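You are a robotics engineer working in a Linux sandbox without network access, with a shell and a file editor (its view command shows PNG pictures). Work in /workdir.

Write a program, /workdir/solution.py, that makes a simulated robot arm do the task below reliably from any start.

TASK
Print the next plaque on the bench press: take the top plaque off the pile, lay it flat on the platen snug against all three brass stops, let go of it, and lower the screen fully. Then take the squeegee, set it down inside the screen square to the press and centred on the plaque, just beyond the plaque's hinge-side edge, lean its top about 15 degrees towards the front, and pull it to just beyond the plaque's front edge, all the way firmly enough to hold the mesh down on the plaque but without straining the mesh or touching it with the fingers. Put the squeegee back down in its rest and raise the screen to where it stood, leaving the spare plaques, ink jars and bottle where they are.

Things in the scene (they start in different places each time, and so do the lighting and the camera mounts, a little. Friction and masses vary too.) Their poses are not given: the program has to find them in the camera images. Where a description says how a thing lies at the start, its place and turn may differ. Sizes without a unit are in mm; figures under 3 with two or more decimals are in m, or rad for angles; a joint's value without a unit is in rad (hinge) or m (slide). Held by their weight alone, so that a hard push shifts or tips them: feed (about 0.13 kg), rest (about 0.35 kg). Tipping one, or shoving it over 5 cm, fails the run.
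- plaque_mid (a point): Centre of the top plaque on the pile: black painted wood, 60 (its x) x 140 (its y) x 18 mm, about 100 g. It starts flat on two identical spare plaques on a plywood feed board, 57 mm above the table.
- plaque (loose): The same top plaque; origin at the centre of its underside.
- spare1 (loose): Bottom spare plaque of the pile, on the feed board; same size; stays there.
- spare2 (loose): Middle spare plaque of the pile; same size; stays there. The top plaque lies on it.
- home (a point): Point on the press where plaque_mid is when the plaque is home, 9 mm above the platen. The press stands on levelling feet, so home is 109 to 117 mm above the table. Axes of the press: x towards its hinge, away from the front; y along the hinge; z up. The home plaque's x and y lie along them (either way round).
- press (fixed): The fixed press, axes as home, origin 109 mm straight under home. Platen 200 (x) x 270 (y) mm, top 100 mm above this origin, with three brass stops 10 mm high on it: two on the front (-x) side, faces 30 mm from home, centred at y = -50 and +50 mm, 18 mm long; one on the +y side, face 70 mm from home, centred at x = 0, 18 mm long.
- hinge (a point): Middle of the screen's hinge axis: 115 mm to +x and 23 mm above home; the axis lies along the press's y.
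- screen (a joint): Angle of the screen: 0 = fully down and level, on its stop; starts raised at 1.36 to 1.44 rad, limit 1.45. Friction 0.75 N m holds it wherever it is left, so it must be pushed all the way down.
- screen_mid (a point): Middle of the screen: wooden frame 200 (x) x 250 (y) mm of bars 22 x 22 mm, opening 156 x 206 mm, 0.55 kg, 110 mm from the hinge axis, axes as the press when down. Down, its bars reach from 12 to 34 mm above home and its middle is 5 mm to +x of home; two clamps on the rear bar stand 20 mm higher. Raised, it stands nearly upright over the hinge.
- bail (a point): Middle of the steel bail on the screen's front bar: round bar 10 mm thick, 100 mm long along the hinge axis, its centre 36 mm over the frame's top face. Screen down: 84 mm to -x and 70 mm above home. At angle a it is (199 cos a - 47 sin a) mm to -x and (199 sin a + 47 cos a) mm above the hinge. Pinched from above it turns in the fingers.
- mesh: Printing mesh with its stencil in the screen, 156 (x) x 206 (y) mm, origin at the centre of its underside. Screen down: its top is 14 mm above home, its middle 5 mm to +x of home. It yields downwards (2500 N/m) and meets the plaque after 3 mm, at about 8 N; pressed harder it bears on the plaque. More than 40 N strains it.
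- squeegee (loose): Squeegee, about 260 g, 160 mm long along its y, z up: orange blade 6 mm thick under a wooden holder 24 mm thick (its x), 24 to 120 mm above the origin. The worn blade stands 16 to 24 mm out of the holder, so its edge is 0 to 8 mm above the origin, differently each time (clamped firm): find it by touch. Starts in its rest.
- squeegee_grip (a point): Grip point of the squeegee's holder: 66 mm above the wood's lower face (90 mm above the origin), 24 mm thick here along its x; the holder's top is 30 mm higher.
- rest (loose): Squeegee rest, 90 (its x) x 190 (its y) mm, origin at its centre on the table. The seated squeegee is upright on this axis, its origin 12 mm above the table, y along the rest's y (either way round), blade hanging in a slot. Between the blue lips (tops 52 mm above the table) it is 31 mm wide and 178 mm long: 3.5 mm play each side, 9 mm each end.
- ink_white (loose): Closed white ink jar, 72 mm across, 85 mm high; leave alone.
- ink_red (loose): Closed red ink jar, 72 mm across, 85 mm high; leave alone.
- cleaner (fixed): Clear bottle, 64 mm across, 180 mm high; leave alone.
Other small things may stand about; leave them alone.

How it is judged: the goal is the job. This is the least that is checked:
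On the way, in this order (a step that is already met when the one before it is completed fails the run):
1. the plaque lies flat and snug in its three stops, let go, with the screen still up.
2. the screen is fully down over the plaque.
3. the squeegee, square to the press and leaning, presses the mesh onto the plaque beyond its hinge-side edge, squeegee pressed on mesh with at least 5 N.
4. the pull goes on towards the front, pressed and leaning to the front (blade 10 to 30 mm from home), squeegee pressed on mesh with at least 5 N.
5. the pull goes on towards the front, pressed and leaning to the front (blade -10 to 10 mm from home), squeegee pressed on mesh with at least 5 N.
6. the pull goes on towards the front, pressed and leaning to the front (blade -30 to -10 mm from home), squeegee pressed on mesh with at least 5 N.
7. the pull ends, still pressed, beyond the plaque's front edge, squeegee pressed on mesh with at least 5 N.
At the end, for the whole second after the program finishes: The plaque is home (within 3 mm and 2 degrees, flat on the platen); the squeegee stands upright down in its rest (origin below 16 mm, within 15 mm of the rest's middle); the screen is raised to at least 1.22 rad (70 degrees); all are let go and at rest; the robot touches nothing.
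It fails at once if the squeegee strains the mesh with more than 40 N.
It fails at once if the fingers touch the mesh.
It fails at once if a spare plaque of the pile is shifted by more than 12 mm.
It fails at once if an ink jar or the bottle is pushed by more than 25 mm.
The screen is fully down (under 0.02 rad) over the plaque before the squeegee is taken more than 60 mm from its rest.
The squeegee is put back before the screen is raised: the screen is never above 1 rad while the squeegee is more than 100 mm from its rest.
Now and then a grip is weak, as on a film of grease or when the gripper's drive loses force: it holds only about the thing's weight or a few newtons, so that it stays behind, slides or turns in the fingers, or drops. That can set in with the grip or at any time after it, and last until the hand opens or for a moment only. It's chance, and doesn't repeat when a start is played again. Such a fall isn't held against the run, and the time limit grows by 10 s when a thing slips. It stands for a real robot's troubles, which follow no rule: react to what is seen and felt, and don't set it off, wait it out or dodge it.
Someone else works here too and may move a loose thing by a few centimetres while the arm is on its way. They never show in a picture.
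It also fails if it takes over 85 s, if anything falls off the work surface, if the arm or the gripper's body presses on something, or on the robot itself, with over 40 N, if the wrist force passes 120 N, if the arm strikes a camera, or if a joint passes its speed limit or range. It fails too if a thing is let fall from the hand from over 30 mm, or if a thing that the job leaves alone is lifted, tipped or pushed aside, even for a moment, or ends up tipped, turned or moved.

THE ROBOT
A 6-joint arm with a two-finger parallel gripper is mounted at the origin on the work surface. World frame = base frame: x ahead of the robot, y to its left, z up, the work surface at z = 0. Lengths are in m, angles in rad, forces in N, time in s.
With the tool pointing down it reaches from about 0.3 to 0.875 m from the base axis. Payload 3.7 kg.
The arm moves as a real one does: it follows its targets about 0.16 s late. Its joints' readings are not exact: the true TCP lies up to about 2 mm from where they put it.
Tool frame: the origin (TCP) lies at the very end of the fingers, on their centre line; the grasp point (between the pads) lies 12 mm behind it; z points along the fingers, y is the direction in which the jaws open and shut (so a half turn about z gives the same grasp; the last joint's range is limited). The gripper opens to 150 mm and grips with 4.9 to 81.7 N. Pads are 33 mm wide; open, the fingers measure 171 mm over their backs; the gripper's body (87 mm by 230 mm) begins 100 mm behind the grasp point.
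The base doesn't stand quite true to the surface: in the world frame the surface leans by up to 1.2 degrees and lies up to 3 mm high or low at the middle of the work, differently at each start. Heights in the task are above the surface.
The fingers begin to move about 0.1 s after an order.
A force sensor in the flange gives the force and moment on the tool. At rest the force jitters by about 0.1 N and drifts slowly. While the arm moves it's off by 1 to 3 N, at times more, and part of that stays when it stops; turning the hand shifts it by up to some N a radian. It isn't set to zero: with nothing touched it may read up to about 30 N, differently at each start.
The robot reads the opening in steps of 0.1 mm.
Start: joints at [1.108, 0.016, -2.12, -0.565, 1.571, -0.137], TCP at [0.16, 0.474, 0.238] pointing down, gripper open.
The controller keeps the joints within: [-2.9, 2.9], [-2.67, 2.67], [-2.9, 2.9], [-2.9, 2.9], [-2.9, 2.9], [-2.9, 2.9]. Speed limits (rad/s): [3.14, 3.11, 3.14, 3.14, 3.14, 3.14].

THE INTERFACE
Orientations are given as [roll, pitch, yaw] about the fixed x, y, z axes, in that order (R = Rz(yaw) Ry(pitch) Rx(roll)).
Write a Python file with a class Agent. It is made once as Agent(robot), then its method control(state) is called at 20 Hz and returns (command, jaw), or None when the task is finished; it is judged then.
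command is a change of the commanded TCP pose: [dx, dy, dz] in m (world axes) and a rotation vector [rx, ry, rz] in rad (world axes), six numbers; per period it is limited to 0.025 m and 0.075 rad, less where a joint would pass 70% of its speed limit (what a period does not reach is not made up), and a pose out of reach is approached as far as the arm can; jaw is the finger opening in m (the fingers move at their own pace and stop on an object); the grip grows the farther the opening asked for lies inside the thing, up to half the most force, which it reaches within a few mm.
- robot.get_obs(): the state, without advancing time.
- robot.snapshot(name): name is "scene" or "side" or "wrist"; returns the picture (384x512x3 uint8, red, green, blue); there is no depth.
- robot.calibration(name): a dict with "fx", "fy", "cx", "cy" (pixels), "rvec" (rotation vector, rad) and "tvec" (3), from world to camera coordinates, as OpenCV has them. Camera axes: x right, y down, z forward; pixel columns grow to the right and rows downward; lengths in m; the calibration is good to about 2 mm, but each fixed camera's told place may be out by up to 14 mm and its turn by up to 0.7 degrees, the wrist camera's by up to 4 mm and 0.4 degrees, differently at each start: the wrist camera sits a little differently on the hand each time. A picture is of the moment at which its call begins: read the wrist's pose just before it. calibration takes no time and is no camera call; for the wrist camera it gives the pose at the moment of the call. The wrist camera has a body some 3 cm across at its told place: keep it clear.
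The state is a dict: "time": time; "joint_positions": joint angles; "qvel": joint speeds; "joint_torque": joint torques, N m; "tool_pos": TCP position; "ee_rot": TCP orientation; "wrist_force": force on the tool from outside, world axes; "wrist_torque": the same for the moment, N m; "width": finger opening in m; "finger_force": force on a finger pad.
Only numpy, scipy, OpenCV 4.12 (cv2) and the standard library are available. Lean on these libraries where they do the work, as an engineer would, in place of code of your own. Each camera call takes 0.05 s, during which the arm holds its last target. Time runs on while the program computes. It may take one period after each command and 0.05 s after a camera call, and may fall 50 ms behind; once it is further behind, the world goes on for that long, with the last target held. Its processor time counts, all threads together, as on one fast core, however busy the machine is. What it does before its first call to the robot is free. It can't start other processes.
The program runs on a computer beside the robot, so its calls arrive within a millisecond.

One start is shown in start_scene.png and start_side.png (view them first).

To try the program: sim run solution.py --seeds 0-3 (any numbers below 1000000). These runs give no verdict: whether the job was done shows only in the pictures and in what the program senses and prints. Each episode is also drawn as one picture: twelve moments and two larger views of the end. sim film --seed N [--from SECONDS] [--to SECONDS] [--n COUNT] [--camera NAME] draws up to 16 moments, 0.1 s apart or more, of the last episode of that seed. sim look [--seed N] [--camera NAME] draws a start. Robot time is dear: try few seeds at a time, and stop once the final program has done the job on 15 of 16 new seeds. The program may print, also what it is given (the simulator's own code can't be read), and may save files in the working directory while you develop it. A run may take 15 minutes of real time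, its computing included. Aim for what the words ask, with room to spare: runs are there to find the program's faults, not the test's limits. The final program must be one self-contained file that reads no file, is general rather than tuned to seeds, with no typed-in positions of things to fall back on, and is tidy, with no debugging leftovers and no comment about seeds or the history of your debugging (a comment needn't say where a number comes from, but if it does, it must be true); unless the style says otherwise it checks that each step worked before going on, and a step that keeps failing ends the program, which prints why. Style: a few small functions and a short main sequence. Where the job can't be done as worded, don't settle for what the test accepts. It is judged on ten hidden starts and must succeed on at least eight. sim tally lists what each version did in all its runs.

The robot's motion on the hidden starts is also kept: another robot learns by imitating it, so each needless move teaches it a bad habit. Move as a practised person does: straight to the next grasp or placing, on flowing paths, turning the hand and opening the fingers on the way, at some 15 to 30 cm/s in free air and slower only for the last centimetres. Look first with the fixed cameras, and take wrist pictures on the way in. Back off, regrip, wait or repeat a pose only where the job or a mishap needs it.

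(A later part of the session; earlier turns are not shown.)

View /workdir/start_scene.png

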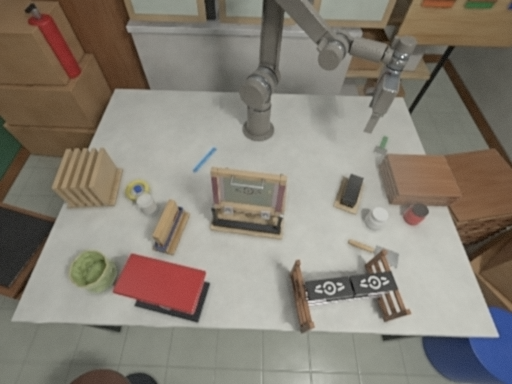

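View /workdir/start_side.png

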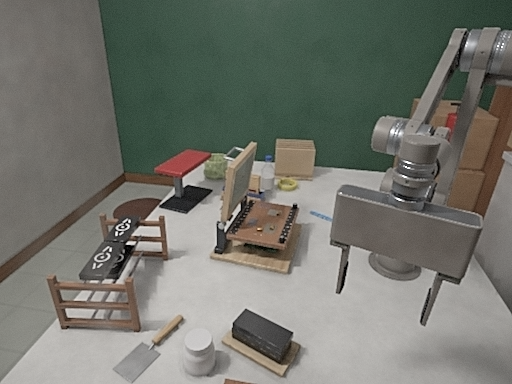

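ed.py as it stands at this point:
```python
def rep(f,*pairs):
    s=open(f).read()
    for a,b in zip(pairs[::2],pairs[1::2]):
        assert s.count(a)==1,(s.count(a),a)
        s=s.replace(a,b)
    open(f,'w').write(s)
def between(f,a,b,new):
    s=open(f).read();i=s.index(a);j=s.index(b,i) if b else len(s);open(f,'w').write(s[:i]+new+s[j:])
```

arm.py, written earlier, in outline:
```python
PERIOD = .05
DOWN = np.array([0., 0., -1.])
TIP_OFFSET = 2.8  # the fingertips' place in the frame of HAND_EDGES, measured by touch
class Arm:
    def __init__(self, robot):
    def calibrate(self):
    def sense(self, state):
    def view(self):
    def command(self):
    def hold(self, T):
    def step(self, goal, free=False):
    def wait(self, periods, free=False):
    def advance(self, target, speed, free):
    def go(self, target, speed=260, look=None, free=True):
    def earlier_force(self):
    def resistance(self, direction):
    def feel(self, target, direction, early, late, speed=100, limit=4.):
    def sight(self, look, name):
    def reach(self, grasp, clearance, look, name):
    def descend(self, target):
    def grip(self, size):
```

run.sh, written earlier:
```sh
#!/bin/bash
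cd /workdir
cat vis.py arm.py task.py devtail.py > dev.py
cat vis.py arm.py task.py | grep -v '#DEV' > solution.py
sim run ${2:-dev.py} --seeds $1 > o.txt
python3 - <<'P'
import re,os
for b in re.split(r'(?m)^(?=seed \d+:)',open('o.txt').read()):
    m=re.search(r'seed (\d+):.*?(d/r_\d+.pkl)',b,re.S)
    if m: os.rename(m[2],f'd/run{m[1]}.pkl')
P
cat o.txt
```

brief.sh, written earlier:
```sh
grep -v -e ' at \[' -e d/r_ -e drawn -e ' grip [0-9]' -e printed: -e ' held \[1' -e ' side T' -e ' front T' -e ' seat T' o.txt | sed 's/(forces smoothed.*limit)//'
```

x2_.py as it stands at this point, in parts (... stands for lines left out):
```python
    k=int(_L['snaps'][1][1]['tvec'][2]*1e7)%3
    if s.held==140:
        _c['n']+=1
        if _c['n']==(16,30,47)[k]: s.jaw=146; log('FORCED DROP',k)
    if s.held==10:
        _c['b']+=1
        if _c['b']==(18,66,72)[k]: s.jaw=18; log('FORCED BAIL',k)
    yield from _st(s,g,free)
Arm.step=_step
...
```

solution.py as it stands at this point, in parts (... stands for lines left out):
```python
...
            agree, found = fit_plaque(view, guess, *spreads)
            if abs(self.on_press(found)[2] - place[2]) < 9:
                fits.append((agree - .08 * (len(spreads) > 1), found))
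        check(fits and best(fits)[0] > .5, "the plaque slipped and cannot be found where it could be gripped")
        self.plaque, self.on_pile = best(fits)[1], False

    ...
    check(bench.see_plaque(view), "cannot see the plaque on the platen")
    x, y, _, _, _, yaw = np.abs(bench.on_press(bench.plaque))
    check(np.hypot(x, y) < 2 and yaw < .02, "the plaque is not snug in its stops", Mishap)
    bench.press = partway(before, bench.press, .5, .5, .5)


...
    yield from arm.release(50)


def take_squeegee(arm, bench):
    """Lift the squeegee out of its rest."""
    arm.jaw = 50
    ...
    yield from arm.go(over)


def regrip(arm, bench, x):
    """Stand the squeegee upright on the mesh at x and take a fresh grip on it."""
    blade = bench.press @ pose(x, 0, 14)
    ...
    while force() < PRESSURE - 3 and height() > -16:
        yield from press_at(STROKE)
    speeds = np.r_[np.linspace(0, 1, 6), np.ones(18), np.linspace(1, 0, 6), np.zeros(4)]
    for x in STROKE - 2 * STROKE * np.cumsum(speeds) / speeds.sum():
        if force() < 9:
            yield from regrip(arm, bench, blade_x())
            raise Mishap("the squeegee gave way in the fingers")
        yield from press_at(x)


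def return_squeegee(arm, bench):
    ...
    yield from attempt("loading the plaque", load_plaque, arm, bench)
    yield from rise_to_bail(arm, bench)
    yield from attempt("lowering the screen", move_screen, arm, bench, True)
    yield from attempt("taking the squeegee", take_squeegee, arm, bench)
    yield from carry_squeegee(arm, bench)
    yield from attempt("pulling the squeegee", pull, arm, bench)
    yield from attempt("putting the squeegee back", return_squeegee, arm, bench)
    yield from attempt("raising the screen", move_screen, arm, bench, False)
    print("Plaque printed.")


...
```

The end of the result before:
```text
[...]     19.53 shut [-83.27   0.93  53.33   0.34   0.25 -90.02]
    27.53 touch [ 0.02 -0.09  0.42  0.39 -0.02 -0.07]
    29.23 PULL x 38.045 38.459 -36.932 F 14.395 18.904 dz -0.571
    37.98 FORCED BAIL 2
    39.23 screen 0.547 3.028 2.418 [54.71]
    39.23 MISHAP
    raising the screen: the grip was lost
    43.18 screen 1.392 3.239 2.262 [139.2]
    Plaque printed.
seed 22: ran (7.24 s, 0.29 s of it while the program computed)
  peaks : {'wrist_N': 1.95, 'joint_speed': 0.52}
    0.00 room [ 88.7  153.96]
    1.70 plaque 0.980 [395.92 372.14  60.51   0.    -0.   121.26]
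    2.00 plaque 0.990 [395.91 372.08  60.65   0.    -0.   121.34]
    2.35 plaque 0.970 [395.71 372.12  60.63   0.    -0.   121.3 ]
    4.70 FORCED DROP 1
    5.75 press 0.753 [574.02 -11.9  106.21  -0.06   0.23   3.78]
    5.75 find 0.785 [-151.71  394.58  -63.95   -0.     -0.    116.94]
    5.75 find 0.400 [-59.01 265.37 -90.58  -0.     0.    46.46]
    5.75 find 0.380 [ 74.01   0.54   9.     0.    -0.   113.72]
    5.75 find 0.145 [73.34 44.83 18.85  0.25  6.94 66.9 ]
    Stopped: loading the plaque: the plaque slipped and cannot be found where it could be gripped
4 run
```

```bash
cd /workdir; python3 - <<'E'
from ed import *
between('task.py','def take_squeegee','def regrip','''def fetch_squeegee(arm, bench):
    """Lift the squeegee out of its rest and carry it over the screen."""
    arm.jaw = 50
    yield from arm.go(above(bench.rest @ SQUEEGEE_GRASP, 125))
    try:
        yield from arm.reach(lambda: bench.squeegee @ SQUEEGEE_GRASP, 50, bench.see_squeegee, "the squeegee")
        yield from arm.grip(24)
        bench.note_grip(arm.view(), arm.hand)
        yield from arm.go(above(arm.goal, 75), 150, free=False)
        if bench.see_slip(arm.view(), arm.hand):
            yield from seat_squeegee(arm, bench)
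            raise Mishap("the squeegee slid in the fingers")
        over = at_mesh(bench, STROKE, z=90)
        yield from arm.go(partway(arm.goal, over, .25, 1, .35))
        yield from arm.go(over)
    except Mishap:
        yield from arm.release(50)
        raise


''')
rep('task.py','best(fits)[0] > .5,','best(fits)[0] > .38,','''attempt("taking the squeegee", take_squeegee, arm, bench)
    yield from carry_squeegee(arm, bench)
''','''attempt("fetching the squeegee", fetch_squeegee, arm, bench)
''','''    bench.press = partway(before''','''    print(f"Plaque home within {np.hypot(x, y):.1f} mm and {np.degrees(yaw):.1f} degrees.")
    bench.press = partway(before''',
'''    for x in STROKE - 2''','''    start, forces = blade_x(), []
    for x in STROKE - 2''','''        yield from press_at(x)
''','''        forces.append(force())
        yield from press_at(x)
    print(f"Pulled from {start:.0f} to {blade_x():.0f} mm at {min(forces):.0f} to {max(forces):.0f} N.")
''','print("Plaque printed.")','print(f"Squeegee in its rest, screen back at {bench.angle:.2f} rad. Done.")')
s=open('x2_.py').read()
s=s[s.index('_st='):s.index('_rs=')].replace('(16,30,47)[k]','-1').replace("if _c['b']==(18,66,72)[k]:","if _c['b']==20 or (_c['s']==1 and s.goal[2,3]-s.hand[2,3]>20):").replace("s.jaw=18;","s.jaw=18; _c['s']*=2;").replace("    if s.held==10:","    if s.held==24: _c['s']=1\n    if s.held==10:")
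open('x3_.py','w').write('\n'+s)
E
cat vis.py arm.py task.py devtail.py x3_.py > x3.py; ./run.sh 23-25 x3.py >/dev/null; sh brief.sh | cut -c1-130 | grep -v -e ' rest [0-9]' -e ' held' -e 'plaque [01]'; cat solution.py | head -330
```

```bash
cd /workdir; tail -n +331 solution.py; awk 'length>120{print FILENAME": "FNR}' solution.py
```

```text
seed 23: ran (45.43 s, 0.18 s of it while the program computed)
  peaks : {'wrist_N': 44.65, 'joint_speed': 0.53}
    0.00 room [72.25  1.31]
    7.78 press 0.879 [477.47  41.32 109.75  -0.73  -0.55  -8.8 ]
    8.88 down True [  6.07 -14.26  -1.25   0.    -0.06  -0.13]
    12.13 press 0.883 [477.36  41.34 109.76  -0.75  -0.5   -8.8 ]
    12.13 HOME [ 0.2  -0.27  9.    0.    0.   -0.21]
    Plaque home within 0.3 mm and 0.2 degrees.
    13.63 screen 1.436 3.283 2.101 [143.  143.6]
    15.98 FORCED BAIL 1
    17.13 screen 0.750 3.321 2.445 [74.99]
    17.13 MISHAP
    lowering the screen: the grip was lost
    20.63 shut [-82.96   0.75  53.74  -0.35  -0.19  89.99]
    22.73 squeegee 1.692 0.549 1.000 [538.16 293.5   -5.16  -0.48   0.74  84.57] 2.343
    23.08 squeegee 1.795 0.460 1.000 [537.87 293.45  -5.23  -0.48   0.74  84.65] 2.692
    28.93 touch [ -0.24   1.49 -12.45  -0.12   0.01  -0.04]
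    Pulled from 36 to -37 mm at 14 to 19 N.
    30.63 PULL x 36.151 37.893 -36.978 F 7.369 18.801 dz -0.382
    35.43 squeegee 1.749 0.480 1.000 [537.92 293.76  -4.71  -0.48   0.77  84.78] -1.288
    38.33 FORCED BAIL 1
    39.53 screen 0.068 2.750 2.683 [6.75]
    39.53 MISHAP
    raising the screen: the grip was lost
    44.08 screen 1.414 2.997 2.025 [141.4]
    Squeegee in its rest, screen back at 1.41 rad. Done.
seed 24: ran (45.37 s, 0.17 s of it while the program computed)
  peaks : {'wrist_N': 35.63, 'joint_speed': 0.55}
    0.00 room [87.56 99.57]
    7.77 press 0.907 [513.91 106.96 112.79   0.54  -0.48   0.46]
    8.87 down True [  6.   -14.1   -0.82   0.02  -0.06  -0.12]
    12.07 press 0.890 [514.11 106.96 112.42   0.78  -0.56   0.47]
    12.07 HOME [ 1.01 -0.9   9.   -0.    0.   -0.24]
    Plaque home within 1.4 mm and 0.2 degrees.
    13.57 screen 1.397 3.471 1.764 [139.7 140.3]
    15.92 FORCED BAIL 1
    17.07 screen 0.705 2.913 2.443 [70.54]
    17.07 MISHAP
    lowering the screen: the grip was lost
    20.52 shut [-83.17   0.57  53.23  -0.32  -0.14  90.  ]
    22.72 squeegee 1.610 0.444 1.000 [371.84 408.9   -1.29  -0.48  -0.68  86.71] 1.846
    23.07 squeegee 1.688 0.325 1.000 [372.19 409.31  -1.51  -0.48  -0.68  86.72] 0.218
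    28.87 touch [-0.2  -0.96 -9.4  -0.52 -0.06 -0.04]
    Pulled from 39 to -37 mm at 16 to 19 N.
    30.57 PULL x 39.115 39.607 -37.158 F 14.919 19.356 dz -0.261
    35.22 squeegee 1.670 0.328 1.000 [372.18 408.74  -1.46  -0.48  -0.7   86.78] -0.544
    38.22 FORCED BAIL 1
    39.42 screen 0.000 2.923 2.743 [0.]
    39.42 MISHAP
    raising the screen: the grip was lost
    44.02 screen 1.407 3.369 2.244 [140.7]
    Squeegee in its rest, screen back at 1.41 rad. Done.
seed 25: ran (44.83 s, 0.18 s of it while the program computed)
  peaks : {'wrist_N': 28.24, 'joint_speed': 0.54}
    0.00 room [50.02 31.48]
    8.23 press 0.912 [520.27 -99.28 109.36  -0.41   0.8   -2.96]
    9.28 down True [  5.5  -14.87  -0.75  -0.     0.06  -0.15]
    12.58 press 0.890 [520.31 -99.23 109.32  -0.49   0.89  -2.93]
    12.58 HOME [ 0.5  -0.1   9.   -0.    0.   -0.35]
    Plaque home within 0.5 mm and 0.4 degrees.
    14.08 screen 1.400 3.304 1.867 [140. 140.]
    16.43 FORCED BAIL 0
    17.58 screen 0.714 3.256 2.584 [71.44]
    17.58 MISHAP
    lowering the screen: the grip was lost
    20.98 shut [-83.23   0.45  54.11  -0.29   0.01  90.07]
    22.88 squeegee 1.707 0.406 1.000 [451.   191.69  -2.94   0.94   0.13 105.88] 0.515
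    23.23 squeegee 1.775 0.317 1.000 [450.99 190.13  -3.89   0.94   0.12 106.86] 1.001
    28.88 touch [-0.71 -0.76 -8.37 -0.47  0.06 -0.02]
    Pulled from 39 to -37 mm at 16 to 19 N.
    30.58 PULL x 38.824 39.390 -36.953 F 14.919 18.942 dz 0.029
    35.08 squeegee 1.700 0.309 1.000 [451.2  188.85  -3.6    0.95   0.11 107.59] -1.447
    37.73 FORCED BAIL 0
    38.93 screen 0.029 2.895 2.861 [2.87]
    38.93 MISHAP
    raising the screen: the grip was lost
    43.48 screen 1.398 2.992 1.949 [139.8]
    Squeegee in its rest, screen back at 1.40 rad. Done.
3 run
"""Screen-print one plaque: load it, lower the screen, pull the squeegee, put it back, raise the screen.

Poses are 4x4 matrices with lengths in mm. The hand frame is the tool frame turned half about
its x: z runs from the fingertips towards the wrist, y along the jaws, x towards the camera.
"""
from collections import deque
from itertools import count

import cv2
import numpy as np
from scipy.optimize import least_squares
from scipy.spatial.transform import Rotation

inv, norm = np.linalg.inv, np.linalg.norm


class Failure(Exception):
    """A step that cannot be completed."""


class Mishap(Failure):
    """A failure that is worth another try."""


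def check(ok, why, kind=Failure):
    if not ok:
        raise kind(why)


def pose(x=0., y=0., z=0., roll=0., pitch=0., yaw=0.):
    T = np.eye(4)
    T[:3, :3] = Rotation.from_euler("xyz", [roll, pitch, yaw]).as_matrix()
    T[:3, 3] = x, y, z
    return T


def coords(T):
    return np.r_[T[:3, 3], Rotation.from_matrix(T[:3, :3]).as_euler("xyz")]


def above(T, height):
    return pose(z=height) @ T


def facing(T, yaw):
    """T or its half turn, whichever is nearer the yaw."""
    return T if np.cos(coords(T)[5] - yaw) > 0 else T @ pose(yaw=np.pi)


def partway(A, B, across, up, turned):
    """A pose between A and B, with the given shares of the way done."""
    return pose(*coords(A) + (coords(B) - coords(A)) * [across, across, up, turned, turned, turned])


def apply(T, points):
    return np.asarray(points, float) @ T[:3, :3].T + T[:3, 3]


# ---------------------------------------------------------------- what the things look like

def outline(channel, sign, z, hx, hy, x=0, y=0):
    """Edges (channel, sign, start, end) of a level rectangle; sign +1 if the channel is higher inside."""
    c = [(x - hx, y - hy, z), (x + hx, y - hy, z), (x + hx, y + hy, z), (x - hx, y + hy, z)]
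    return [(channel, sign, c[i - 1], c[i]) for i in range(4)]


def mirrored(edges):
    """The edges together with their mirror images in y."""
    return edges + [(ch, s, (b[0], -b[1], b[2]), (a[0], -a[1], a[2])) for ch, s, a, b in edges]


def moved(T, edges):
    return [(ch, s, apply(T, a), apply(T, b)) for ch, s, a, b in edges]


def patch(colour, weight, z, size_x, size_y, x=0, y=0):
    """A level rectangle where a colour speaks for (or, with a negative weight, against) a pose."""
    return colour, weight, z, size_x, size_y, x, y


# Origins: the plaque's top face, home for the press, the table for the rest and the bottle.
PLAQUE_PATCHES = [patch("dark", 2, 0, 60, 140), patch("dark", -2, 0, 90, 170)]
PILE_PATCHES = [patch("dark", 1.5, 0, 60, 140), patch("dark", .5, -45, 60, 140), patch("dark", -1.5, -25, 120, 200),
                patch("wood", 1.5, -54, 100, 170), patch("wood", -1, -54, 140, 210), patch("wood", -.5, 0, 60, 140)]
REST_PATCHES = [patch("blue", 1, 46, 44, 190), patch("blue", -1, 46, 100, 250),
                patch("dark", 1, 46, 44, 190), patch("dark", -1.5, 46, 100, 250),
                patch("grey", -1.5, 10, 90, 190), patch("grey", 1.5, 10, 150, 250)]
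HOLDER_PATCHES = [patch("wood", 1, 125, 24, 160), patch("wood", .5, 90, 24, 160), patch("wood", -1, 125, 80, 220)]
PLATEN_PATCHES = [patch("wood", .7, -9, 140, 266), patch("wood", -.5, -9, 260, 340), patch("dark", -1, -9, 140, 266),
                  patch("dark", .5, -9, 24, 250, -83), patch("dark", .5, -9, 24, 250, 83)]
RULER_PATCHES = [patch("grey", -.5, -9, 190, 266), patch("dark", -.5, -9, 140, 266)] + \
                [p for x in (-83, 83) for p in (patch("ticks", 5, -9, 24, 240, x), patch("wood", -.5, -9, 24, 250, x))]
RAISED_PATCHES = [patch("wood", 1, 219, 30, 250, 81), patch("wood", -.7, 219, 70, 320, 81),
                  patch("wood", .5, 44, 30, 250, 112), patch("wood", -1.5, 140, 50, 190, 100),
                  patch("dark", 1.5, -75, 40, 280, 125), patch("dark", -1, -75, 100, 350, 125)] + \
                 [p for s in (-1, 1) for p in (patch("wood", .4, 140, 50, 15, 100, s * 117),
                                               patch("dark", .4, 140, 50, 15, 100, s * 95))]
BOTTLE_PATCHES = [patch("blue", 2, 172, 30, 30), patch("blue", -5, 172, 70, 70)]

PLAQUE_EDGES = outline("light", -1, 0, 29.4, 69.4)
PLAQUE_ROUGH_EDGES = outline("unblack", -1, 0, 29.4, 69.4)
PLATEN_EDGES = [e for x in (-83, 83) for e in outline("light", -1, -9, 12, 125, x)] + \
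               outline("warm", 1, -9, 70, 133)[1::2] + \
               [e for x in (-83, 83) for y in range(-115, 116, 23) for e in outline("light", 1, -9, 10, 1.2, x, y)[1::2]]
# Lines along the hinge in the screen's frame: (cue, weight, x, z, half length) on the front bar and the bail.
SCREEN_LINES = [("edge", 1, -210, -11, 124), ("edge", .5, -210, 11, 124), ("edge", .5, -188, 11, 124),
                ("edge", .5, -199, 42.5, 44), ("edge", .5, -199, 51.5, 44), ("wood", -1, -199, 47, 44)] + \
               [(cue, w, -210, z, 100) for z in (-7, 0, 7) for cue, w in (("edge", -.3), ("wood", .4))]
REST_EDGES = outline("warm", 1, 10, 45, 95) + outline("warm", -1, 52, 21.5, 95)
HOLDER_SIDES = outline("light", 1, 132, 12, 80)[::2]
HOLDER_ENDS = outline("warm", 1, 132, 10, 80)[1::2]
HAND_EDGES = mirrored([("light", -1, (-13, 76.2, 1), (13, 76.2, 1)),
                       ("light", -1, (14.8, 79, 1), (14.8, 83, 1)),
                       ("light", -1, (14.55, 85.35, 6), (14.55, 87.4, 80)),
                       ("light", -1, (-16.85, 76.6, 60), (-16.85, 76.6, 6))]) + \
             [("light", -1, (43.5, -30, 154.2), (43.5, 12, 154.2))]


# ---------------------------------------------------------------- seeing

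class View:
    """A picture with its camera, as maps that depend little on the lighting."""

    def __init__(self, calibration, picture, camera=None):
        c = calibration
        self.K = np.array([[c["fx"], 0, c["cx"]], [0, c["fy"], c["cy"]], [0, 0, 1]])
        self.camera = told_camera(c) if camera is None else camera
        self.free = np.ones(picture.shape[:2], np.float32)
        rgb = cv2.GaussianBlur(picture.astype(np.float32), (0, 0), .7)
        some = sample(rgb, self.project(pose(), np.mgrid[100:850:15, -550:550:15, :1].T[0])).reshape(-1, 3)
        some = np.vstack([some[np.ptp(some, axis=1) < .2 * some.max(1)], rgb.mean((0, 1))])
        table = some[some[:, 1] >= np.median(some[:, 1])].mean(0)
        r, g, b = cv2.split(rgb / table + .06)
        warm = (r - b) / (r + b)
        wood = np.clip((warm - .04) / .07, 0, 1) * np.clip((g - b) / .03, 0, 1)
        blue = np.clip((-warm - .02) / .1, 0, 1)
        dark = np.clip((.75 - g) / .25, 0, 1) * (1 - wood) * (1 - blue)
        light = np.sqrt(r + g)
        ticks = np.clip((cv2.morphologyEx(light, cv2.MORPH_TOPHAT, np.ones((5, 5))) - .05) / .08, 0, 1) * (1 - wood)
        self.maps = dict(light=light, warm=warm, unblack=np.minimum(light + 3 * warm, 1.5), ticks=ticks,
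                         wood=wood, blue=blue, dark=dark, grey=1 - wood - blue - dark)

    def project(self, T, points):
        p = apply(self.camera @ T, points) @ self.K.T
        return p[..., :2] / np.maximum(p[..., 2:], 1)

    def hide(self, T, low, high):
        """Leave out what a box covers."""
        corners = np.stack(np.meshgrid(*zip(low, high)), -1).reshape(-1, 3)
        cv2.fillConvexPoly(self.free, cv2.convexHull(self.project(T, corners).astype(np.int32)), 0)


def told_camera(calibration):
    T = pose(*1000 * np.ravel(calibration["tvec"]))
    T[:3, :3] = Rotation.from_rotvec(np.ravel(calibration["rvec"])).as_matrix()
    return T


def sample(image, pixels):
    return cv2.remap(image, pixels.astype(np.float32), None, cv2.INTER_LINEAR)


def search(looks, centre, radius, step, turns, keep_off=()):
    """Best (score, pose) within a radius of centre and outside the (pose, radius) circles of keep_off.
    looks are pairs of view and colour patches; the first sets the place, others may disagree a little."""
    n = (radius + 180) // step
    grid = np.arange(-n, n + 1) * step
    maps = [{p[0]: view.maps[p[0]] * view.free for p in patches} for view, patches in looks]
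    peaks = []
    for turn in np.radians(turns):
        T = centre @ pose(yaw=turn)
        score = -99. * (np.hypot(grid, grid[:, None]) > radius)
        for other, distance in keep_off:
            x, y = (inv(T) @ other)[:2, 3]
            score -= 99 * (np.hypot(grid - x, grid[:, None] - y) < distance)
        for (view, patches), colours in zip(looks, maps):
            P, part = view.K @ (view.camera @ T)[:3], 0
            for colour, weight, z, size_x, size_y, x, y in patches:
                H = P @ [[step, 0, x - n * step], [0, step, y - n * step], [0, 0, z], [0, 0, 1]]
                flat = cv2.warpPerspective(colours[colour], H, score.shape,
                                           flags=cv2.INTER_LINEAR | cv2.WARP_INVERSE_MAP)
                part += weight * cv2.blur(flat, (size_x // step | 1, size_y // step | 1))
            slack = 1 if view is looks[0][0] else 40 // step | 1
            score += cv2.dilate(part, np.ones((slack, slack)))
        _, top, _, (i, j) = cv2.minMaxLoc(score)
        peaks.append((top, T @ pose(grid[i], grid[j])))
    return best(peaks)


def match_edges(view, T, edges, reach):
    """Points on the model's edges, the pixels where they are seen, the normals there, and the number in view."""
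    counts = [int(np.clip(norm(np.subtract(b, a)) / 6, 2, 16)) for _, _, a, b in edges]
    channel, sign, a, b = (np.repeat(column, counts, axis=0) for column in zip(*edges))
    points = a + (b - a) * np.concatenate([(np.arange(n) + .5) / n for n in counts])[:, None]
    pixels = view.project(T, points)
    along = view.project(T, points + .01 * (b - a)) - pixels
    normal = along[:, ::-1] * [1, -1] / (norm(along, axis=1, keepdims=True) + 1e-9)
    steps = np.arange(-reach - 2, reach + 3)
    lines = pixels[:, None] + steps[:, None] * normal[:, None]
    profile = sum((channel == name)[:, None] * sample(view.maps[name], lines) for name in set(channel))
    slope = np.gradient(profile, axis=1) * sign[:, None]
    k = 2 + np.argmax((slope * np.exp(-.5 * (steps / reach) ** 2))[:, 2:-2], axis=1)
    before, peak, after = (slope[np.arange(len(k)), k + d] for d in (-1, 0, 1))
    shift = steps[k] + .5 * (after - before) / np.maximum(2 * peak - before - after, 1e-6)
    visible = sample(view.free, lines).min(1) > .5
    good = visible & (peak > .015) & (peak >= np.maximum(before, after))
    return points[good], (pixels + shift[:, None] * normal)[good], normal[good], visible.sum()


def fit(view, guess, edges, spread, reaches=(8, 4, 2)):
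    """Refine a pose on the edges in view; spread is how far each coordinate may be out.
    Returns the share of the edges that agree, and the pose."""
    x, spread = np.zeros(6), np.array(spread, float)

    def misses(x):
        return ((view.project(guess @ pose(*x * spread), points) - seen) * normals).sum(1)

    for reach in reaches:
        points, seen, normals, visible = match_edges(view, guess @ pose(*x * spread), edges, reach)
        # The prior is split into many small terms so that the robust loss never discounts it.
        x = least_squares(lambda x: np.r_[np.tile(x / 10, 100), misses(x)], x,
                          loss="cauchy", f_scale=reach / 3, max_nfev=6).x
    return (np.abs(misses(x)) < 1.2).sum() / max(visible, 25), guess @ pose(*x * spread)


def fit_plaque(view, guess, height_spread, tilt_spread=.001):
    """Colour tells the plaque from its shadow; brightness then gives the sharper edges."""
    spread = (20, 20, height_spread, tilt_spread, tilt_spread, .2)
    by_colour, rough = fit(view, guess, PLAQUE_ROUGH_EDGES, spread, (8, 4))
    by_light, found = fit(view, rough, PLAQUE_EDGES, spread, (2, 2))
    return (by_colour + by_light) / 2, found


def best(fits):
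    return max(fits, key=lambda found: found[0])


def screen_scores(view, poses):
    """How well the screen's front bar and bail fit the picture at each of the poses."""
    scores = 0
    for cue, weight, x, z, half in SCREEN_LINES:
        line = np.linspace((x, -half, z, 1), (x, half, z, 1), 30)
        pixels = view.project(pose(), (line @ poses.transpose(0, 2, 1))[..., :3])
        if cue == "edge":
            across = (pixels[:, -1:] - pixels[:, :1])[..., ::-1] * [1, -1]
            across *= 1.5 / norm(across, axis=2, keepdims=True)
            value = np.minimum(sum(gain * np.abs(sample(view.maps[m], pixels + across) - sample(view.maps[m], pixels - across))
                                   for m, gain in (("light", 5), ("warm", 10))), 1)
        else:
            value = sample(view.maps[cue], pixels)
        free = sample(view.free, pixels)
        scores += weight * ((value * free).sum(1) + 1) / (free.sum(1) + 2)
    return scores


def grain(view, hand, x, heights):
    """The wood grain across the top of the held squeegee near x, for each height it might be at in the hand."""
    grid = np.meshgrid(np.linspace(x - 14, x + 14, 20), np.linspace(-10.5, 10.5, 42), heights, indexing="ij")
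    profiles = sample(view.maps["light"], view.project(hand, np.stack(grid, -1)).reshape(20, -1, 2))
    slopes = np.diff(profiles.mean(0).reshape(42, -1), axis=0)
    slopes -= slopes.mean(0)
    return slopes / (norm(slopes, axis=0) + 1e-6)


def survey(scene, side):
    """Rough poses of press, top plaque, rest and bottle from the fixed cameras."""
    def find(name, least, looks, height, turns, *keep_off):
        rough = search(looks, pose(200, 0, height), 620, 10, turns, [(pose(), 340), *keep_off])[1]
        score, found = search(looks, rough, 20, 4, range(-8, 9, 2))
        check(score > least, f"cannot see the {name}")
        return found

    press = find("press", 1.5, [(scene, RAISED_PATCHES), (side, PLATEN_PATCHES)], 113, range(-40, 41, 8))
    plaque = find("pile", .6, [(scene, PILE_PATCHES)], 66, range(0, 180, 15), (press, 190))
    rest = find("squeegee", 1.4, [(v, REST_PATCHES + HOLDER_PATCHES) for v in (scene, side)], 0,
                range(0, 180, 15), (press, 190))
    return press, plaque, rest, search([(scene, BOTTLE_PATCHES)], pose(300), 700, 6, [0])[1]


# ---------------------------------------------------------------- moving and feeling

PERIOD = .05
DOWN = np.array([0., 0., -1.])
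TIP_OFFSET = 2.8  # the fingertips' place in the frame of HAND_EDGES, measured by touch


class Arm:
    """The hand follows a moving average of a goal, so successive moves blend into one path.
    Methods that take time are generators which yield once per period."""

    def __init__(self, robot):
        self.robot, self.jaw, self.trim = robot, 150., np.zeros(6)
        self.forces, self.held, self.mount = deque(maxlen=8), None, None
        self.sense(robot.get_obs())
        self.sent, self.unloaded = self.hand, self.forces[-1]
        self.hold(self.hand)
        self.wanted = self.trail.copy()

    def calibrate(self):
        """Find how the wrist camera sits on the hand from the outline of the open fingers."""
        view = View(self.robot.calibration("wrist"), self.robot.snapshot("wrist"))
        told = view.camera @ self.hand
        agree, found = fit(view, inv(view.camera), moved(told, HAND_EDGES), (5, 5, 5, .007, .007, .007), (16, 6, 2, 2))
        check(agree > .6, "cannot see the fingers in the wrist picture")
        self.mount = view.camera @ found @ told @ pose(z=TIP_OFFSET)

    def sense(self, state):
        self.time, self.width, self.squeeze = state["time"], 1000 * state["width"], state["finger_force"]
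        self.hand = pose(*1000 * np.asarray(state["tool_pos"]), *state["ee_rot"]) @ pose(roll=np.pi)
        self.forces.append(np.array(state["wrist_force"]))

    def view(self):
        """A wrist picture with the hand itself left out."""
        self.sense(self.robot.get_obs())
        view = View(self.robot.calibration("wrist"), self.robot.snapshot("wrist"), self.mount @ inv(self.hand))
        view.hide(self.hand, (0, -115, 151), (43.5, 115, 170))
        for s in (-1, 1):
            view.hide(self.hand, (-18, s * (self.width / 2 - 1), -3), (18, s * (self.width / 2 + 13), 112))
            view.hide(self.hand, (-18, s * (self.width / 2 - 1), 107), (18, s * (self.width / 2 + 70), 140))
        return view

    def command(self):
        """The step from the last commanded pose towards the wanted one."""
        target = pose(*self.wanted[-1] + self.trim)
        shift = (target - self.sent)[:3, 3]
        turn = Rotation.from_matrix(target[:3, :3] @ self.sent[:3, :3].T).as_rotvec()
        scale = 1 / max(1, norm(shift) / 20, norm(turn) / .074)
        sent = pose(*self.sent[:3, 3] + scale * shift)
        sent[:3, :3] = Rotation.from_rotvec(scale * turn).as_matrix() @ self.sent[:3, :3]
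        self.sent = sent
```

```text
        return scale * np.r_[shift / 1000, turn], self.jaw / 1000

    def hold(self, T):
        self.goal, self.trail = T, deque([coords(T)] * 6, maxlen=6)

    def step(self, goal, free=False):
        """One period. In slow free motion the trim learns the arm's sag."""
        if self.held and abs(self.width - self.held) > 4:
            self.held = None
            raise Mishap("the grip was lost")
        check(not free or norm(self.forces[-1] - self.unloaded) < 50, "the hand ran into something")
        lately = self.wanted[-1] - self.wanted[0]
        if free and norm(lately[:3]) < 26 and norm(lately[3:]) < .02:
            expected = np.average(self.wanted, axis=0, weights=(16, 16, 22, 26, 18, 2))
            self.trim += .17 * (expected - coords(self.hand))
        self.goal = goal
        self.trail.append(coords(goal))
        self.wanted.append(np.mean(self.trail, axis=0))
        yield

    def wait(self, periods, free=False):
        for _ in range(periods):
            yield from self.step(self.goal, free)

    def advance(self, target, speed, free):
        """One period towards target; True once the goal is there."""
        here = coords(self.goal)
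        way = coords(target) - here
        periods = max(norm(way[:3]) / speed, norm(way[3:]) / 1.15) / PERIOD
        yield from self.step(pose(*here + way / max(periods, 1)), free)
        return periods <= 1

    def go(self, target, speed=260, look=None, free=True):
        """Move to a pose, or to the pose a function returns while look() gets wrist pictures."""
        for n in count(1):
            if (yield from self.advance(target() if callable(target) else target, speed, free)):
                return
            if look and n % 6 == 0:
                look(self.view())

    def earlier_force(self):
        return np.mean(list(self.forces)[:4], axis=0)

    def resistance(self, direction):
        """How much the force against a direction has just grown."""
        return (self.earlier_force() - self.forces[-1]) @ direction

    def feel(self, target, direction, early, late, speed=100, limit=4.):
        """Move to target, creeping from early mm before it to late mm past it. True if something resists."""
        for distance, pace, linger in (-early - 12, speed, 1), (-early, 45, 1), (late, 15, 7):
            aim = pose(*distance * direction) @ target
            while linger and (aim - self.goal)[:3, 3] @ direction > -.01:
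                linger -= yield from self.advance(aim, pace, False)
                slow = norm((self.wanted[-1] - self.wanted[0])[:3]) < 12
                if self.resistance(direction) > (limit if slow else 2 * limit):
                    self.hold(pose(*direction * ((self.hand - aim)[:3, 3] @ direction)) @ aim)
                    return True
        return False

    def sight(self, look, name):
        """Take wrist pictures until look() accepts one."""
        for _ in range(4):
            if look(self.view()):
                return
            yield from self.wait(3, True)
        raise Failure(f"cannot see {name}")

    def reach(self, grasp, clearance, look, name):
        """Come down on the pose that grasp() returns, following it in wrist pictures to the clearance."""
        yield from self.go(lambda: above(grasp(), clearance), 170, look)
        for _ in range(6):
            yield from self.wait(3, True)
            yield from self.sight(look, name)
            off = coords(grasp()) - coords(self.goal)
            yield from self.go(above(grasp(), clearance - 3), 150)
            if norm(off[:2]) < 4 and abs(off[5]) < .05:
                break
        else:
            raise Failure(f"{name} does not keep still")
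        yield from self.descend(grasp())

    def descend(self, target):
        """The last centimetres to a grasp; backs off if the fingers land on something."""
        linger = 6
        while linger:
            linger -= yield from self.advance(target, 65, True)
            if self.resistance(DOWN) > 8:
                self.hold(above(self.hand, 8))
                raise Mishap("the fingers came down on something")

    def grip(self, size):
        """Close on a thing of the given size. From then on step() notices if it is lost."""
        self.jaw, before = max(size - 12, 0), np.inf
        for n in range(24):
            yield from self.wait(1)
            if n > 3 and before - self.width < .3:
                break
            before = self.width
        self.held = size
        check(self.squeeze > 15, "the grip is weak", Mishap)

    def release(self, opening):
        self.jaw, self.held, before = opening, None, self.width
        for _ in range(12):
            yield from self.wait(1)
            if self.width > min(before + 5, opening - 1):
                break


# ---------------------------------------------------------------- keeping track of the bench

QUARTER = np.pi / 2
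TILT = np.radians(17)   # of the hand with the plaque: keeps the wrist camera clear of the raised screen
LEAN = np.radians(14.5)
STROKE = 37             # the blade runs from this far behind home to as far in front
PRESSURE = 18           # N on the mesh
GRIP_HEIGHT = 84        # fingertips above the squeegee's origin
SQUEEGEE_GRASP = pose(z=12 + GRIP_HEIGHT, yaw=-QUARTER)


def screen_pose(angle):
    """The screen in the press's frame, origin on the hinge."""
    return pose(115, 0, 23, pitch=angle)


class Bench:
    """Where things are: first from the fixed cameras, then from wrist pictures."""

    def __init__(self, robot):
        fixed = [View(robot.calibration(name), robot.snapshot(name)) for name in ("scene", "side")]
        self.press, self.plaque, rest, self.bottle = survey(*fixed)
        self.pile, self.on_pile = self.plaque, True
        self.rest = self.rest_at_pick = self.squeegee = facing(rest, QUARTER)
        self.angle, self.raised = 1.4, None
        self.squeegee_grasp, self.grain = SQUEEGEE_GRASP, {}
        self.turn = QUARTER * np.sign(self.on_press(rest)[1])   # of the hand over the screen: camera towards the rest

    def on_press(self, T):
        return coords(inv(self.press) @ T)

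    def see_press(self, view):
        rough = search([(view, RULER_PATCHES)], self.press, 60, 4, range(-8, 9, 2))[1]
        agree, found = best(fit(view, rough @ pose(y=tick), PLATEN_EDGES, (20, 20, 5, .012, .012, .2), (11, 4, 2))
                            for tick in (-23, 0, 23))
        if agree > .6:
            self.press, self.press_fit = found, agree
        return agree > .6

    def see_plaque(self, view):
        """Follow the plaque on the pile, which may have been moved, or where it has come to lie."""
        guesses = [self.plaque]
        if self.on_pile:
            guesses.append(search([(view, PILE_PATCHES)], self.plaque, 92, 4, range(-32, 33, 4))[1])
        agree, found = best(fit_plaque(view, T, .02 if self.flat_on_platen() else 5) for T in guesses)
        if agree > .5 and abs(found - self.plaque)[2, 3] < 16:
            self.plaque = found
            self.pile = found if self.on_pile else self.pile
        return self.plaque is found

    def flat_on_platen(self):
        return abs(self.on_press(self.plaque)[2] - 9) < 2

    def find_plaque(self, view, near):
        """Look for a slipped plaque on the pile, on the table, on the platen and on its stops."""
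        self.see_press(view)
        pile, here = self.on_press(self.pile)[:3], self.on_press(near)[:2]
        fits = []
        for place, radius, keep_off, spreads in ((pile, 50, [], [20]),
                                                 ((*here, pile[2] - 48), 160, [(self.pile, 55), (self.press, 150)], [20]),
                                                 ((0, 0, 9), 70, [], [.02]),
                                                 ((0, 0, 17), 90, [], [4, .08])):
            guess = search([(view, PLAQUE_PATCHES)], self.press @ pose(*place), radius, 5, range(0, 180, 6), keep_off)[1]
            agree, found = fit_plaque(view, guess, *spreads)
            if abs(self.on_press(found)[2] - place[2]) < 9:
                fits.append((agree - .08 * (len(spreads) > 1), found))
        check(fits and best(fits)[0] > .38, "the plaque slipped and cannot be found where it could be gripped")
        self.plaque, self.on_pile = best(fits)[1], False

    def see_squeegee(self, view):
        """Find the rest, and where along its slot the squeegee stands."""
        x, y, _, _, _, yaw = self.on_press(self.rest)
        guess = self.press @ pose(x, y, self.on_press(self.pile)[2] - 66, yaw=yaw)
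        score, guess = search([(view, REST_PATCHES + HOLDER_PATCHES)], guess, 92, 4, range(-32, 33, 4))
        agree, found = fit(view, guess, REST_EDGES + HOLDER_SIDES, (20, 20, 1, .001, .001, .2))
        top = sample(view.maps["wood"], view.project(found, np.mgrid[-6:7:6, -60:61:20, 132:133].T[0])).mean()
        if score > .8 and agree > .2 and top > .8:
            self.rest = self.rest_at_pick = found
            self.squeegee = fit(view, found, HOLDER_ENDS, (.1, 4, .1, .001, .001, .001))[1]
        return self.rest is found

    def see_rest(self, view):
        """Follow the empty rest if it has been moved; otherwise its pose at the pick is the better one."""
        guess = search([(view, REST_PATCHES)], self.rest, 80, 4, range(-24, 25, 4))[1]
        agree, found = fit(view, guess, REST_EDGES, (20, 20, .5, .001, .001, .2))
        if agree > .55:
            x, y, _, _, _, yaw = np.abs(coords(inv(self.rest_at_pick) @ found))
            self.rest = found if x + 80 * yaw > 6 or y > 15 else self.rest_at_pick

    def note_grip(self, view, hand):
        self.squeegee_grasp = SQUEEGEE_GRASP
        self.grain = {x: grain(view, hand, x, [120 - GRIP_HEIGHT])[:, 0] for x in (0, 58)}

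    def see_slip(self, view, hand):
        """Measure how the squeegee has slid and turned since it was gripped; True if that has changed.
        Only for use over the rest: elsewhere the grain is lit differently."""
        slides = np.arange(-35, 20, .5)
        match = np.array([g @ grain(view, hand, x, 120 - GRIP_HEIGHT + slides) for x, g in self.grain.items()])
        middle, end = slides[match.argmax(1)]
        turned = np.arctan2(end - middle, 58) if abs(end - middle) > 3 else 0
        grasp = SQUEEGEE_GRASP @ pose(z=18 - middle, pitch=turned) @ pose(z=-18)
        blade_shift = norm((inv(grasp) - inv(self.squeegee_grasp))[:3, 3])
        if match.max(1).min() > .7 and abs(end - middle) < 15 and blade_shift > 4:
            self.squeegee_grasp = grasp
        return self.squeegee_grasp is grasp

    def see_screen(self, views, low, high):
        angles = np.clip(np.arange(low, high, .003), 0, 1.45)
        poses = np.array([self.press @ screen_pose(a) for a in angles])
        scores = np.mean([screen_scores(view, poses) for view in views], axis=0)
        self.angle = angles[scores.argmax()]
        return scores.max()

    def room(self, hand):
        """Least distance from gripper body, wrist and camera to the press and the bottle."""
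        def block(T, points):
            return apply(inv(hand) @ T, points.reshape(3, -1).T)

        things = np.vstack([block(self.press @ screen_pose(self.angle), np.mgrid[-210:1:15, -125:126:25, -11:12:22]),
                            block(self.press, np.mgrid[-100:141:30, -150:151:30, 15:16]),
                            block(self.bottle, np.mgrid[-15:16:30, -15:16:30, 100:181:20])])
        boxes = ((0, 0, 152), (44, 115, 42)), ((0, 0, 300), (35, 35, 110)), ((84, -22, 207), (18, 18, 18))
        return min(norm(np.maximum(np.abs(things - middle) - half, 0), axis=1).min() for middle, half in boxes)


# ---------------------------------------------------------------- the plaque

def take_plaque(arm, bench):
    """Grip the plaque by its ends. Returns the hand's pose on the plaque."""
    start, end = bench.on_press(arm.goal), bench.on_press(bench.plaque)
    # On the platen only a shallow grip clears the side stop.
    grasp = pose(-5, 0, -4.5, pitch=-TILT) if bench.flat_on_platen() else pose(2, 0, -7, pitch=-TILT)
    ways = [facing(bench.plaque, coords(arm.goal)[5] + turn) for turn in (0, np.pi)]
    bench.plaque = max(ways, key=lambda T: min(bench.room(T @ grasp), 17 if bench.on_pile else 5))
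    check(bench.room(bench.plaque @ grasp) > 4, "no room for the hand at the plaque")
    if start[1] * end[1] < 0 and abs(start[1] - end[1]) > 300:
        passing = bench.plaque @ grasp
        passing[:3, 3] = apply(bench.press, (-105, np.sign(end[1]) * 130, 130))
        yield from arm.go(passing)
    yield from arm.go(above(bench.plaque @ grasp, 140 if bench.on_pile else 90))
    yield from arm.reach(lambda: bench.plaque @ grasp, 24, bench.see_plaque, "the plaque")
    yield from arm.grip(140)
    return grasp


def lay_plaque(arm, bench, grasp):
    """Set the plaque down short of the side stop, which the finger would hit; slide it to the front stops; let go."""
    def at(x, z, y=-15):
        return bench.press @ pose(x, y, 9 + z) @ grasp

    def look(view):
        view.hide(arm.hand @ inv(grasp), (-33, -72, -18), (33, 72, 2))
        return bench.see_press(view)

    y, z = bench.on_press(arm.goal)[1:3]
    if z < -10:
        yield from arm.go(above(arm.goal, 45 if bench.on_pile else 25 - z), 170, free=False)
        yield from arm.go(partway(arm.goal, at(-35, 50, np.sign(y) * 225), 1, 1, .75))
    else:
        yield from arm.go(above(arm.goal, 20), 100, free=False)
    yield from arm.go(at(-18, 42), 240)
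    yield from arm.go(at(-12, 28), 55)
    yield from arm.sight(look, "the platen")
    back, _, up = bench.press[:3, :3].T
    yield from arm.go(at(5, 17), 90)
    landed = yield from arm.feel(at(5, 0), -up, 3, 4)
    height = bench.on_press(arm.goal @ inv(grasp))[2] - 9 + 1.3 if landed else 0
    arm.hold(at(5, height))
    yield from arm.wait(4)
    arm.forces.extend([arm.forces[-1]] * 8)
    # In a weak grip the stops are not felt, as the plaque slides in the fingers; it is checked by sight afterwards.
    stopped = yield from arm.feel(at(0, height), -back, 5, 4, limit=3)
    yield from arm.release(146)
    yield from arm.go(at(0, min(height, 0)), 60, free=False)


def push_plaque(arm, bench):
    """Push the plaque along the front stops to the side stop with one finger."""
    along = bench.press[:3, 1]
    # Rolling about the pushing fingertip lifts the other finger over the side stop;
    # a slight turn keeps the plaque's leading end against its front stop.
    yield from arm.go(arm.goal @ pose(y=-73, roll=.07, yaw=.012) @ pose(y=73), free=False)
    yield from arm.wait(2)
    r = yield from arm.feel(pose(*18 * along) @ arm.goal, along, 4, 5, 45, limit=3)
    arm.jaw = 150
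    yield from arm.go(pose(*-2 * along) @ arm.goal, 15, free=False)


def load_plaque(arm, bench):
    try:
        grasp = yield from take_plaque(arm, bench)
        yield from lay_plaque(arm, bench, grasp)
    except Mishap:
        yield from arm.release(150)
        yield from arm.go(above(arm.goal, 120 - bench.on_press(arm.goal)[2]), free=False)
        yield from arm.wait(7)
        bench.find_plaque(arm.view(), arm.hand)
        raise
    yield from push_plaque(arm, bench)
    yield from arm.go(above(arm.goal, 20), 120, free=False)
    yield from arm.go(bench.press @ pose(-10, 0, 120, pitch=-TILT), 180)
    view, before = arm.view(), bench.press
    bench.see_press(view)
    bench.plaque, bench.on_pile = bench.press @ pose(z=9), False
    check(bench.see_plaque(view), "cannot see the plaque on the platen")
    x, y, _, _, _, yaw = np.abs(bench.on_press(bench.plaque))
    check(np.hypot(x, y) < 2 and yaw < .02, "the plaque is not snug in its stops", Mishap)
    print(f"Plaque home within {np.hypot(x, y):.1f} mm and {np.degrees(yaw):.1f} degrees.")
    bench.press = partway(before, bench.press, .5, .5, .5)


# ---------------------------------------------------------------- the screen

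def at_bail(bench, angle, tip=0.):
    """The hand pinching the bail from above."""
    return bench.press @ screen_pose(angle) @ pose(-199, 0, 47, pitch=tip - angle) @ pose(z=-16, yaw=bench.turn)


def rise_to_bail(arm, bench):
    """Come up from the platen and over the raised screen, measuring its angle on the way."""
    arm.jaw, views = 32, []
    yield from arm.go(bench.press @ pose(-10, 0, 160, pitch=-TILT, yaw=.12 * bench.turn))
    yield from arm.go(bench.press @ pose(25, 0, 270, yaw=.6 * bench.turn))
    yield from arm.go(above(at_bail(bench, bench.angle), 55), look=views.append)
    check(bench.see_screen(views + [arm.view()], 1.34, 1.455) > 2, "cannot see the raised screen")
    bench.raised = min(bench.angle, 1.425)


def pinch_bail(arm, bench):
    arm.jaw = 32
    yield from arm.go(above(at_bail(bench, bench.angle), 55))
    yield from arm.go(above(at_bail(bench, bench.angle), 35), 130)
    yield from arm.descend(at_bail(bench, bench.angle))
    yield from arm.grip(10)


def swing(arm, bench, target):
    """Take the bail along its arc, yielding to any force along the radius. Early on the way up
    the bail would roll on a pad and wedge, so there the hand tips along with the screen."""
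    zero = arm.earlier_force()
    angles, stride = np.linspace(bench.angle, target, int(abs(target - bench.angle) / .04) + 2, retstep=True)
    tips = np.interp(angles, (.15, .6, 1.35), (0, .4, 0)) * (stride > 0)
    for angle, tip in zip(angles, np.maximum(tips - tips[0], 0)):
        radial = (arm.hand - bench.press @ pose(115, 0, 7))[:3, 3] / 205
        arm.trim[:3] += (.013 * (arm.forces[-1] - zero) @ radial + 3.5 * max(stride, 0)) * radial
        yield from arm.step(at_bail(bench, angle, tip))


def move_screen(arm, bench, down):
    """Lower the screen until its stop is felt, or raise it to where it stood."""
    try:
        yield from pinch_bail(arm, bench)
        yield from swing(arm, bench, min(bench.angle, .1) if down else bench.raised + .02)
        if down:
            way = bench.press[:3, :3] @ (-.26, 0, -.966)
            shut = yield from arm.feel(at_bail(bench, 0), way, 3, 16)
            check(shut, "the screen's stop was not felt", Mishap)
            arm.hold(above(arm.goal, 2))
        else:
            yield from arm.wait(7)
        bench.angle, trouble = 0 if down else bench.raised, None
    except Mishap as why:
        arm.hold(arm.hand)
        x, _, z = bench.on_press(arm.hand)[:3]
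        bench.angle, trouble = np.arctan2(z - 23, 115 - x) - np.arctan2(47, 199), why
    yield from arm.release(32)
    yield from arm.go(above(arm.goal, 45), 200, free=False)
    if trouble:
        # Seen from straight above, a low screen's angle hardly shows.
        yield from arm.go(pose(-55 * np.cos(bench.angle), 0, 55) @ at_bail(bench, bench.angle))
    if trouble or not down:
        yield from arm.wait(7)
        bench.see_screen([arm.view()], bench.angle - .2, bench.angle + .15)
    check(not trouble, trouble, Mishap)
    check(down or bench.angle > bench.raised - .06, "the screen is not up", Mishap)


# ---------------------------------------------------------------- the squeegee

def at_mesh(bench, x, back=0., lean=LEAN, z=14):
    """The hand that puts a half-worn blade at x on the mesh, or holds it back along its own height."""
    return bench.press @ pose(x, 0, z, pitch=-lean) @ pose(z=back - 16, yaw=bench.turn + QUARTER) @ bench.squeegee_grasp


def seat_squeegee(arm, bench):
    """Lower the squeegee into the rest below it by touch and let go."""
    seat = bench.rest @ bench.squeegee_grasp
    r = yield from arm.feel(seat, -bench.press[:3, 2], 4, 8, 80)
    if (arm.hand - seat)[2, 3] > 11:
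        yield from arm.go(above(seat, 70), 120, free=False)
        raise Mishap("the squeegee caught on the rest's lips")
    yield from arm.release(50)


def fetch_squeegee(arm, bench):
    """Lift the squeegee out of its rest and carry it over the screen."""
    arm.jaw = 50
    yield from arm.go(above(bench.rest @ SQUEEGEE_GRASP, 125))
    try:
        yield from arm.reach(lambda: bench.squeegee @ SQUEEGEE_GRASP, 50, bench.see_squeegee, "the squeegee")
        yield from arm.grip(24)
        bench.note_grip(arm.view(), arm.hand)
        yield from arm.go(above(arm.goal, 75), 150, free=False)
        if bench.see_slip(arm.view(), arm.hand):
            yield from seat_squeegee(arm, bench)
            raise Mishap("the squeegee slid in the fingers")
        over = at_mesh(bench, STROKE, z=90)
        yield from arm.go(partway(arm.goal, over, .25, 1, .35))
        yield from arm.go(over)
    except Mishap:
        yield from arm.release(50)
        raise


def regrip(arm, bench, x):
    """Stand the squeegee upright on the mesh at x and take a fresh grip on it."""
    blade = bench.press @ pose(x, 0, 14)
    lean = np.arcsin(-bench.press[:3, 0] @ arm.goal[:3, 2])
    yield from arm.go(above(blade @ pose(pitch=lean) @ inv(blade) @ arm.goal, 2), 100, free=False)
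    yield from arm.wait(4)
    yield from arm.release(33)
    bench.squeegee_grasp = SQUEEGEE_GRASP
    yield from arm.go(at_mesh(bench, x, -1, 0), 80)
    yield from arm.wait(5, True)
    yield from arm.grip(24)
    yield from arm.go(above(arm.goal, 12), 100, free=False)


def pull(arm, bench):
    """Find the mesh by touch and pull the blade to the front under a steady force."""
    def blade_x():
        x, _, z = bench.on_press(arm.hand)[:3]
        axis = arm.hand[:3, 2] @ bench.press[:3, :3]
        return x - (z - 11) * axis[0] / axis[2]

    def height():
        return (arm.hand - at_mesh(bench, STROKE))[2, 3]

    def force():
        return (arm.forces[-1] - zero) @ bench.press[:3, 2]

    def press_at(x):
        """One period: hold the force, and make up for the arm's flexing along the stroke."""
        shift = x - track[-1] + .2 * (np.mean(track[-7:]) - blade_x())
        track.append(x)
        arm.hold(pose(*bench.press[:3, :3] @ (shift, 0, .05 * (force() - PRESSURE))) @ arm.goal)
        yield from arm.wait(1)

    check(arm.held, "the squeegee has dropped")
    yield from arm.go(at_mesh(bench, STROKE, 38), 160)
    yield from arm.feel(at_mesh(bench, STROKE, 3), -arm.goal[:3, 2], 0, 0, 75, limit=3)
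    if height() > 14:
        yield from regrip(arm, bench, STROKE)
        raise Mishap("the squeegee has slid down in the fingers")
    zero, track = arm.earlier_force(), [STROKE]
    while force() < PRESSURE - 3 and height() > -16:
        yield from press_at(STROKE)
    speeds = np.r_[np.linspace(0, 1, 6), np.ones(18), np.linspace(1, 0, 6), np.zeros(4)]
    start, forces = blade_x(), []
    for x in STROKE - 2 * STROKE * np.cumsum(speeds) / speeds.sum():
        if force() < 9:
            yield from regrip(arm, bench, blade_x())
            raise Mishap("the squeegee gave way in the fingers")
        forces.append(force())
        yield from press_at(x)
    print(f"Pulled from {start:.0f} to {blade_x():.0f} mm at {min(forces):.0f} to {max(forces):.0f} N.")


def return_squeegee(arm, bench):
    def look(view):
        view.hide(arm.hand @ inv(bench.squeegee_grasp), (-14, -82, 12), (14, 82, 134))
        bench.see_rest(view)
        return view

    def over(height):
        return above(bench.rest @ bench.squeegee_grasp, height)

    try:
        if abs(bench.on_press(arm.goal)[1]) < 50:
            yield from arm.go(above(arm.goal, 8), 80, free=False)
            yield from arm.go(at_mesh(bench, -10, z=90), 200, free=False)
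            yield from arm.go(partway(arm.goal, over(80), .8, 0, .7))
        look(arm.view())
        yield from arm.go(lambda: over(80), look=look)
        yield from arm.go(lambda: over(52), 70)
        bench.see_slip(look(arm.view()), arm.hand)
        yield from arm.go(over(48), 80)
        yield from seat_squeegee(arm, bench)
    except Mishap:
        if arm.held:
            raise
        print("The squeegee slipped out on its way back.")
        yield from arm.release(50)
    yield from arm.go(above(arm.goal, 60), 200, free=False)
    yield from arm.go(above(bench.rest @ SQUEEGEE_GRASP, 120), 220)
    check(bench.see_squeegee(arm.view()), "the squeegee is not standing in its rest")


# ---------------------------------------------------------------- the job

def attempt(name, step, *args):
    """Run a step, and again after a mishap."""
    for _ in range(3):
        try:
            return (yield from step(*args))
        except Mishap as why:
            print(f"{name}: {why}")
        except Failure as why:
            raise Failure(f"{name}: {why}")
    raise Failure(f"{name} keeps failing")


def job(arm, robot):
    arm.calibrate()
    bench = Bench(robot)
    yield from attempt("loading the plaque", load_plaque, arm, bench)
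    yield from rise_to_bail(arm, bench)
    yield from attempt("lowering the screen", move_screen, arm, bench, True)
    yield from attempt("fetching the squeegee", fetch_squeegee, arm, bench)
    yield from attempt("pulling the squeegee", pull, arm, bench)
    yield from attempt("putting the squeegee back", return_squeegee, arm, bench)
    yield from attempt("raising the screen", move_screen, arm, bench, False)
    print(f"Squeegee in its rest, screen back at {bench.angle:.2f} rad. Done.")


class Agent:
    def __init__(self, robot):
        cv2.setNumThreads(1)
        self.arm = Arm(robot)
        self.steps, self.last = job(self.arm, robot), np.inf

    def control(self, state):
        """Advance the job by a period, or by two when a picture has taken one."""
        periods = 2 if state["time"] - self.last > 1.5 * PERIOD else 1
        self.last = state["time"]
        self.arm.sense(state)
        try:
            for _ in range(periods):
                next(self.steps)
        except StopIteration:
            return None
        except Failure as why:
            print("Stopped:", why)
            return None
        return self.arm.command()
solution.py: 104
solution.py: 247
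solution.py: 499
solution.py: 502
```

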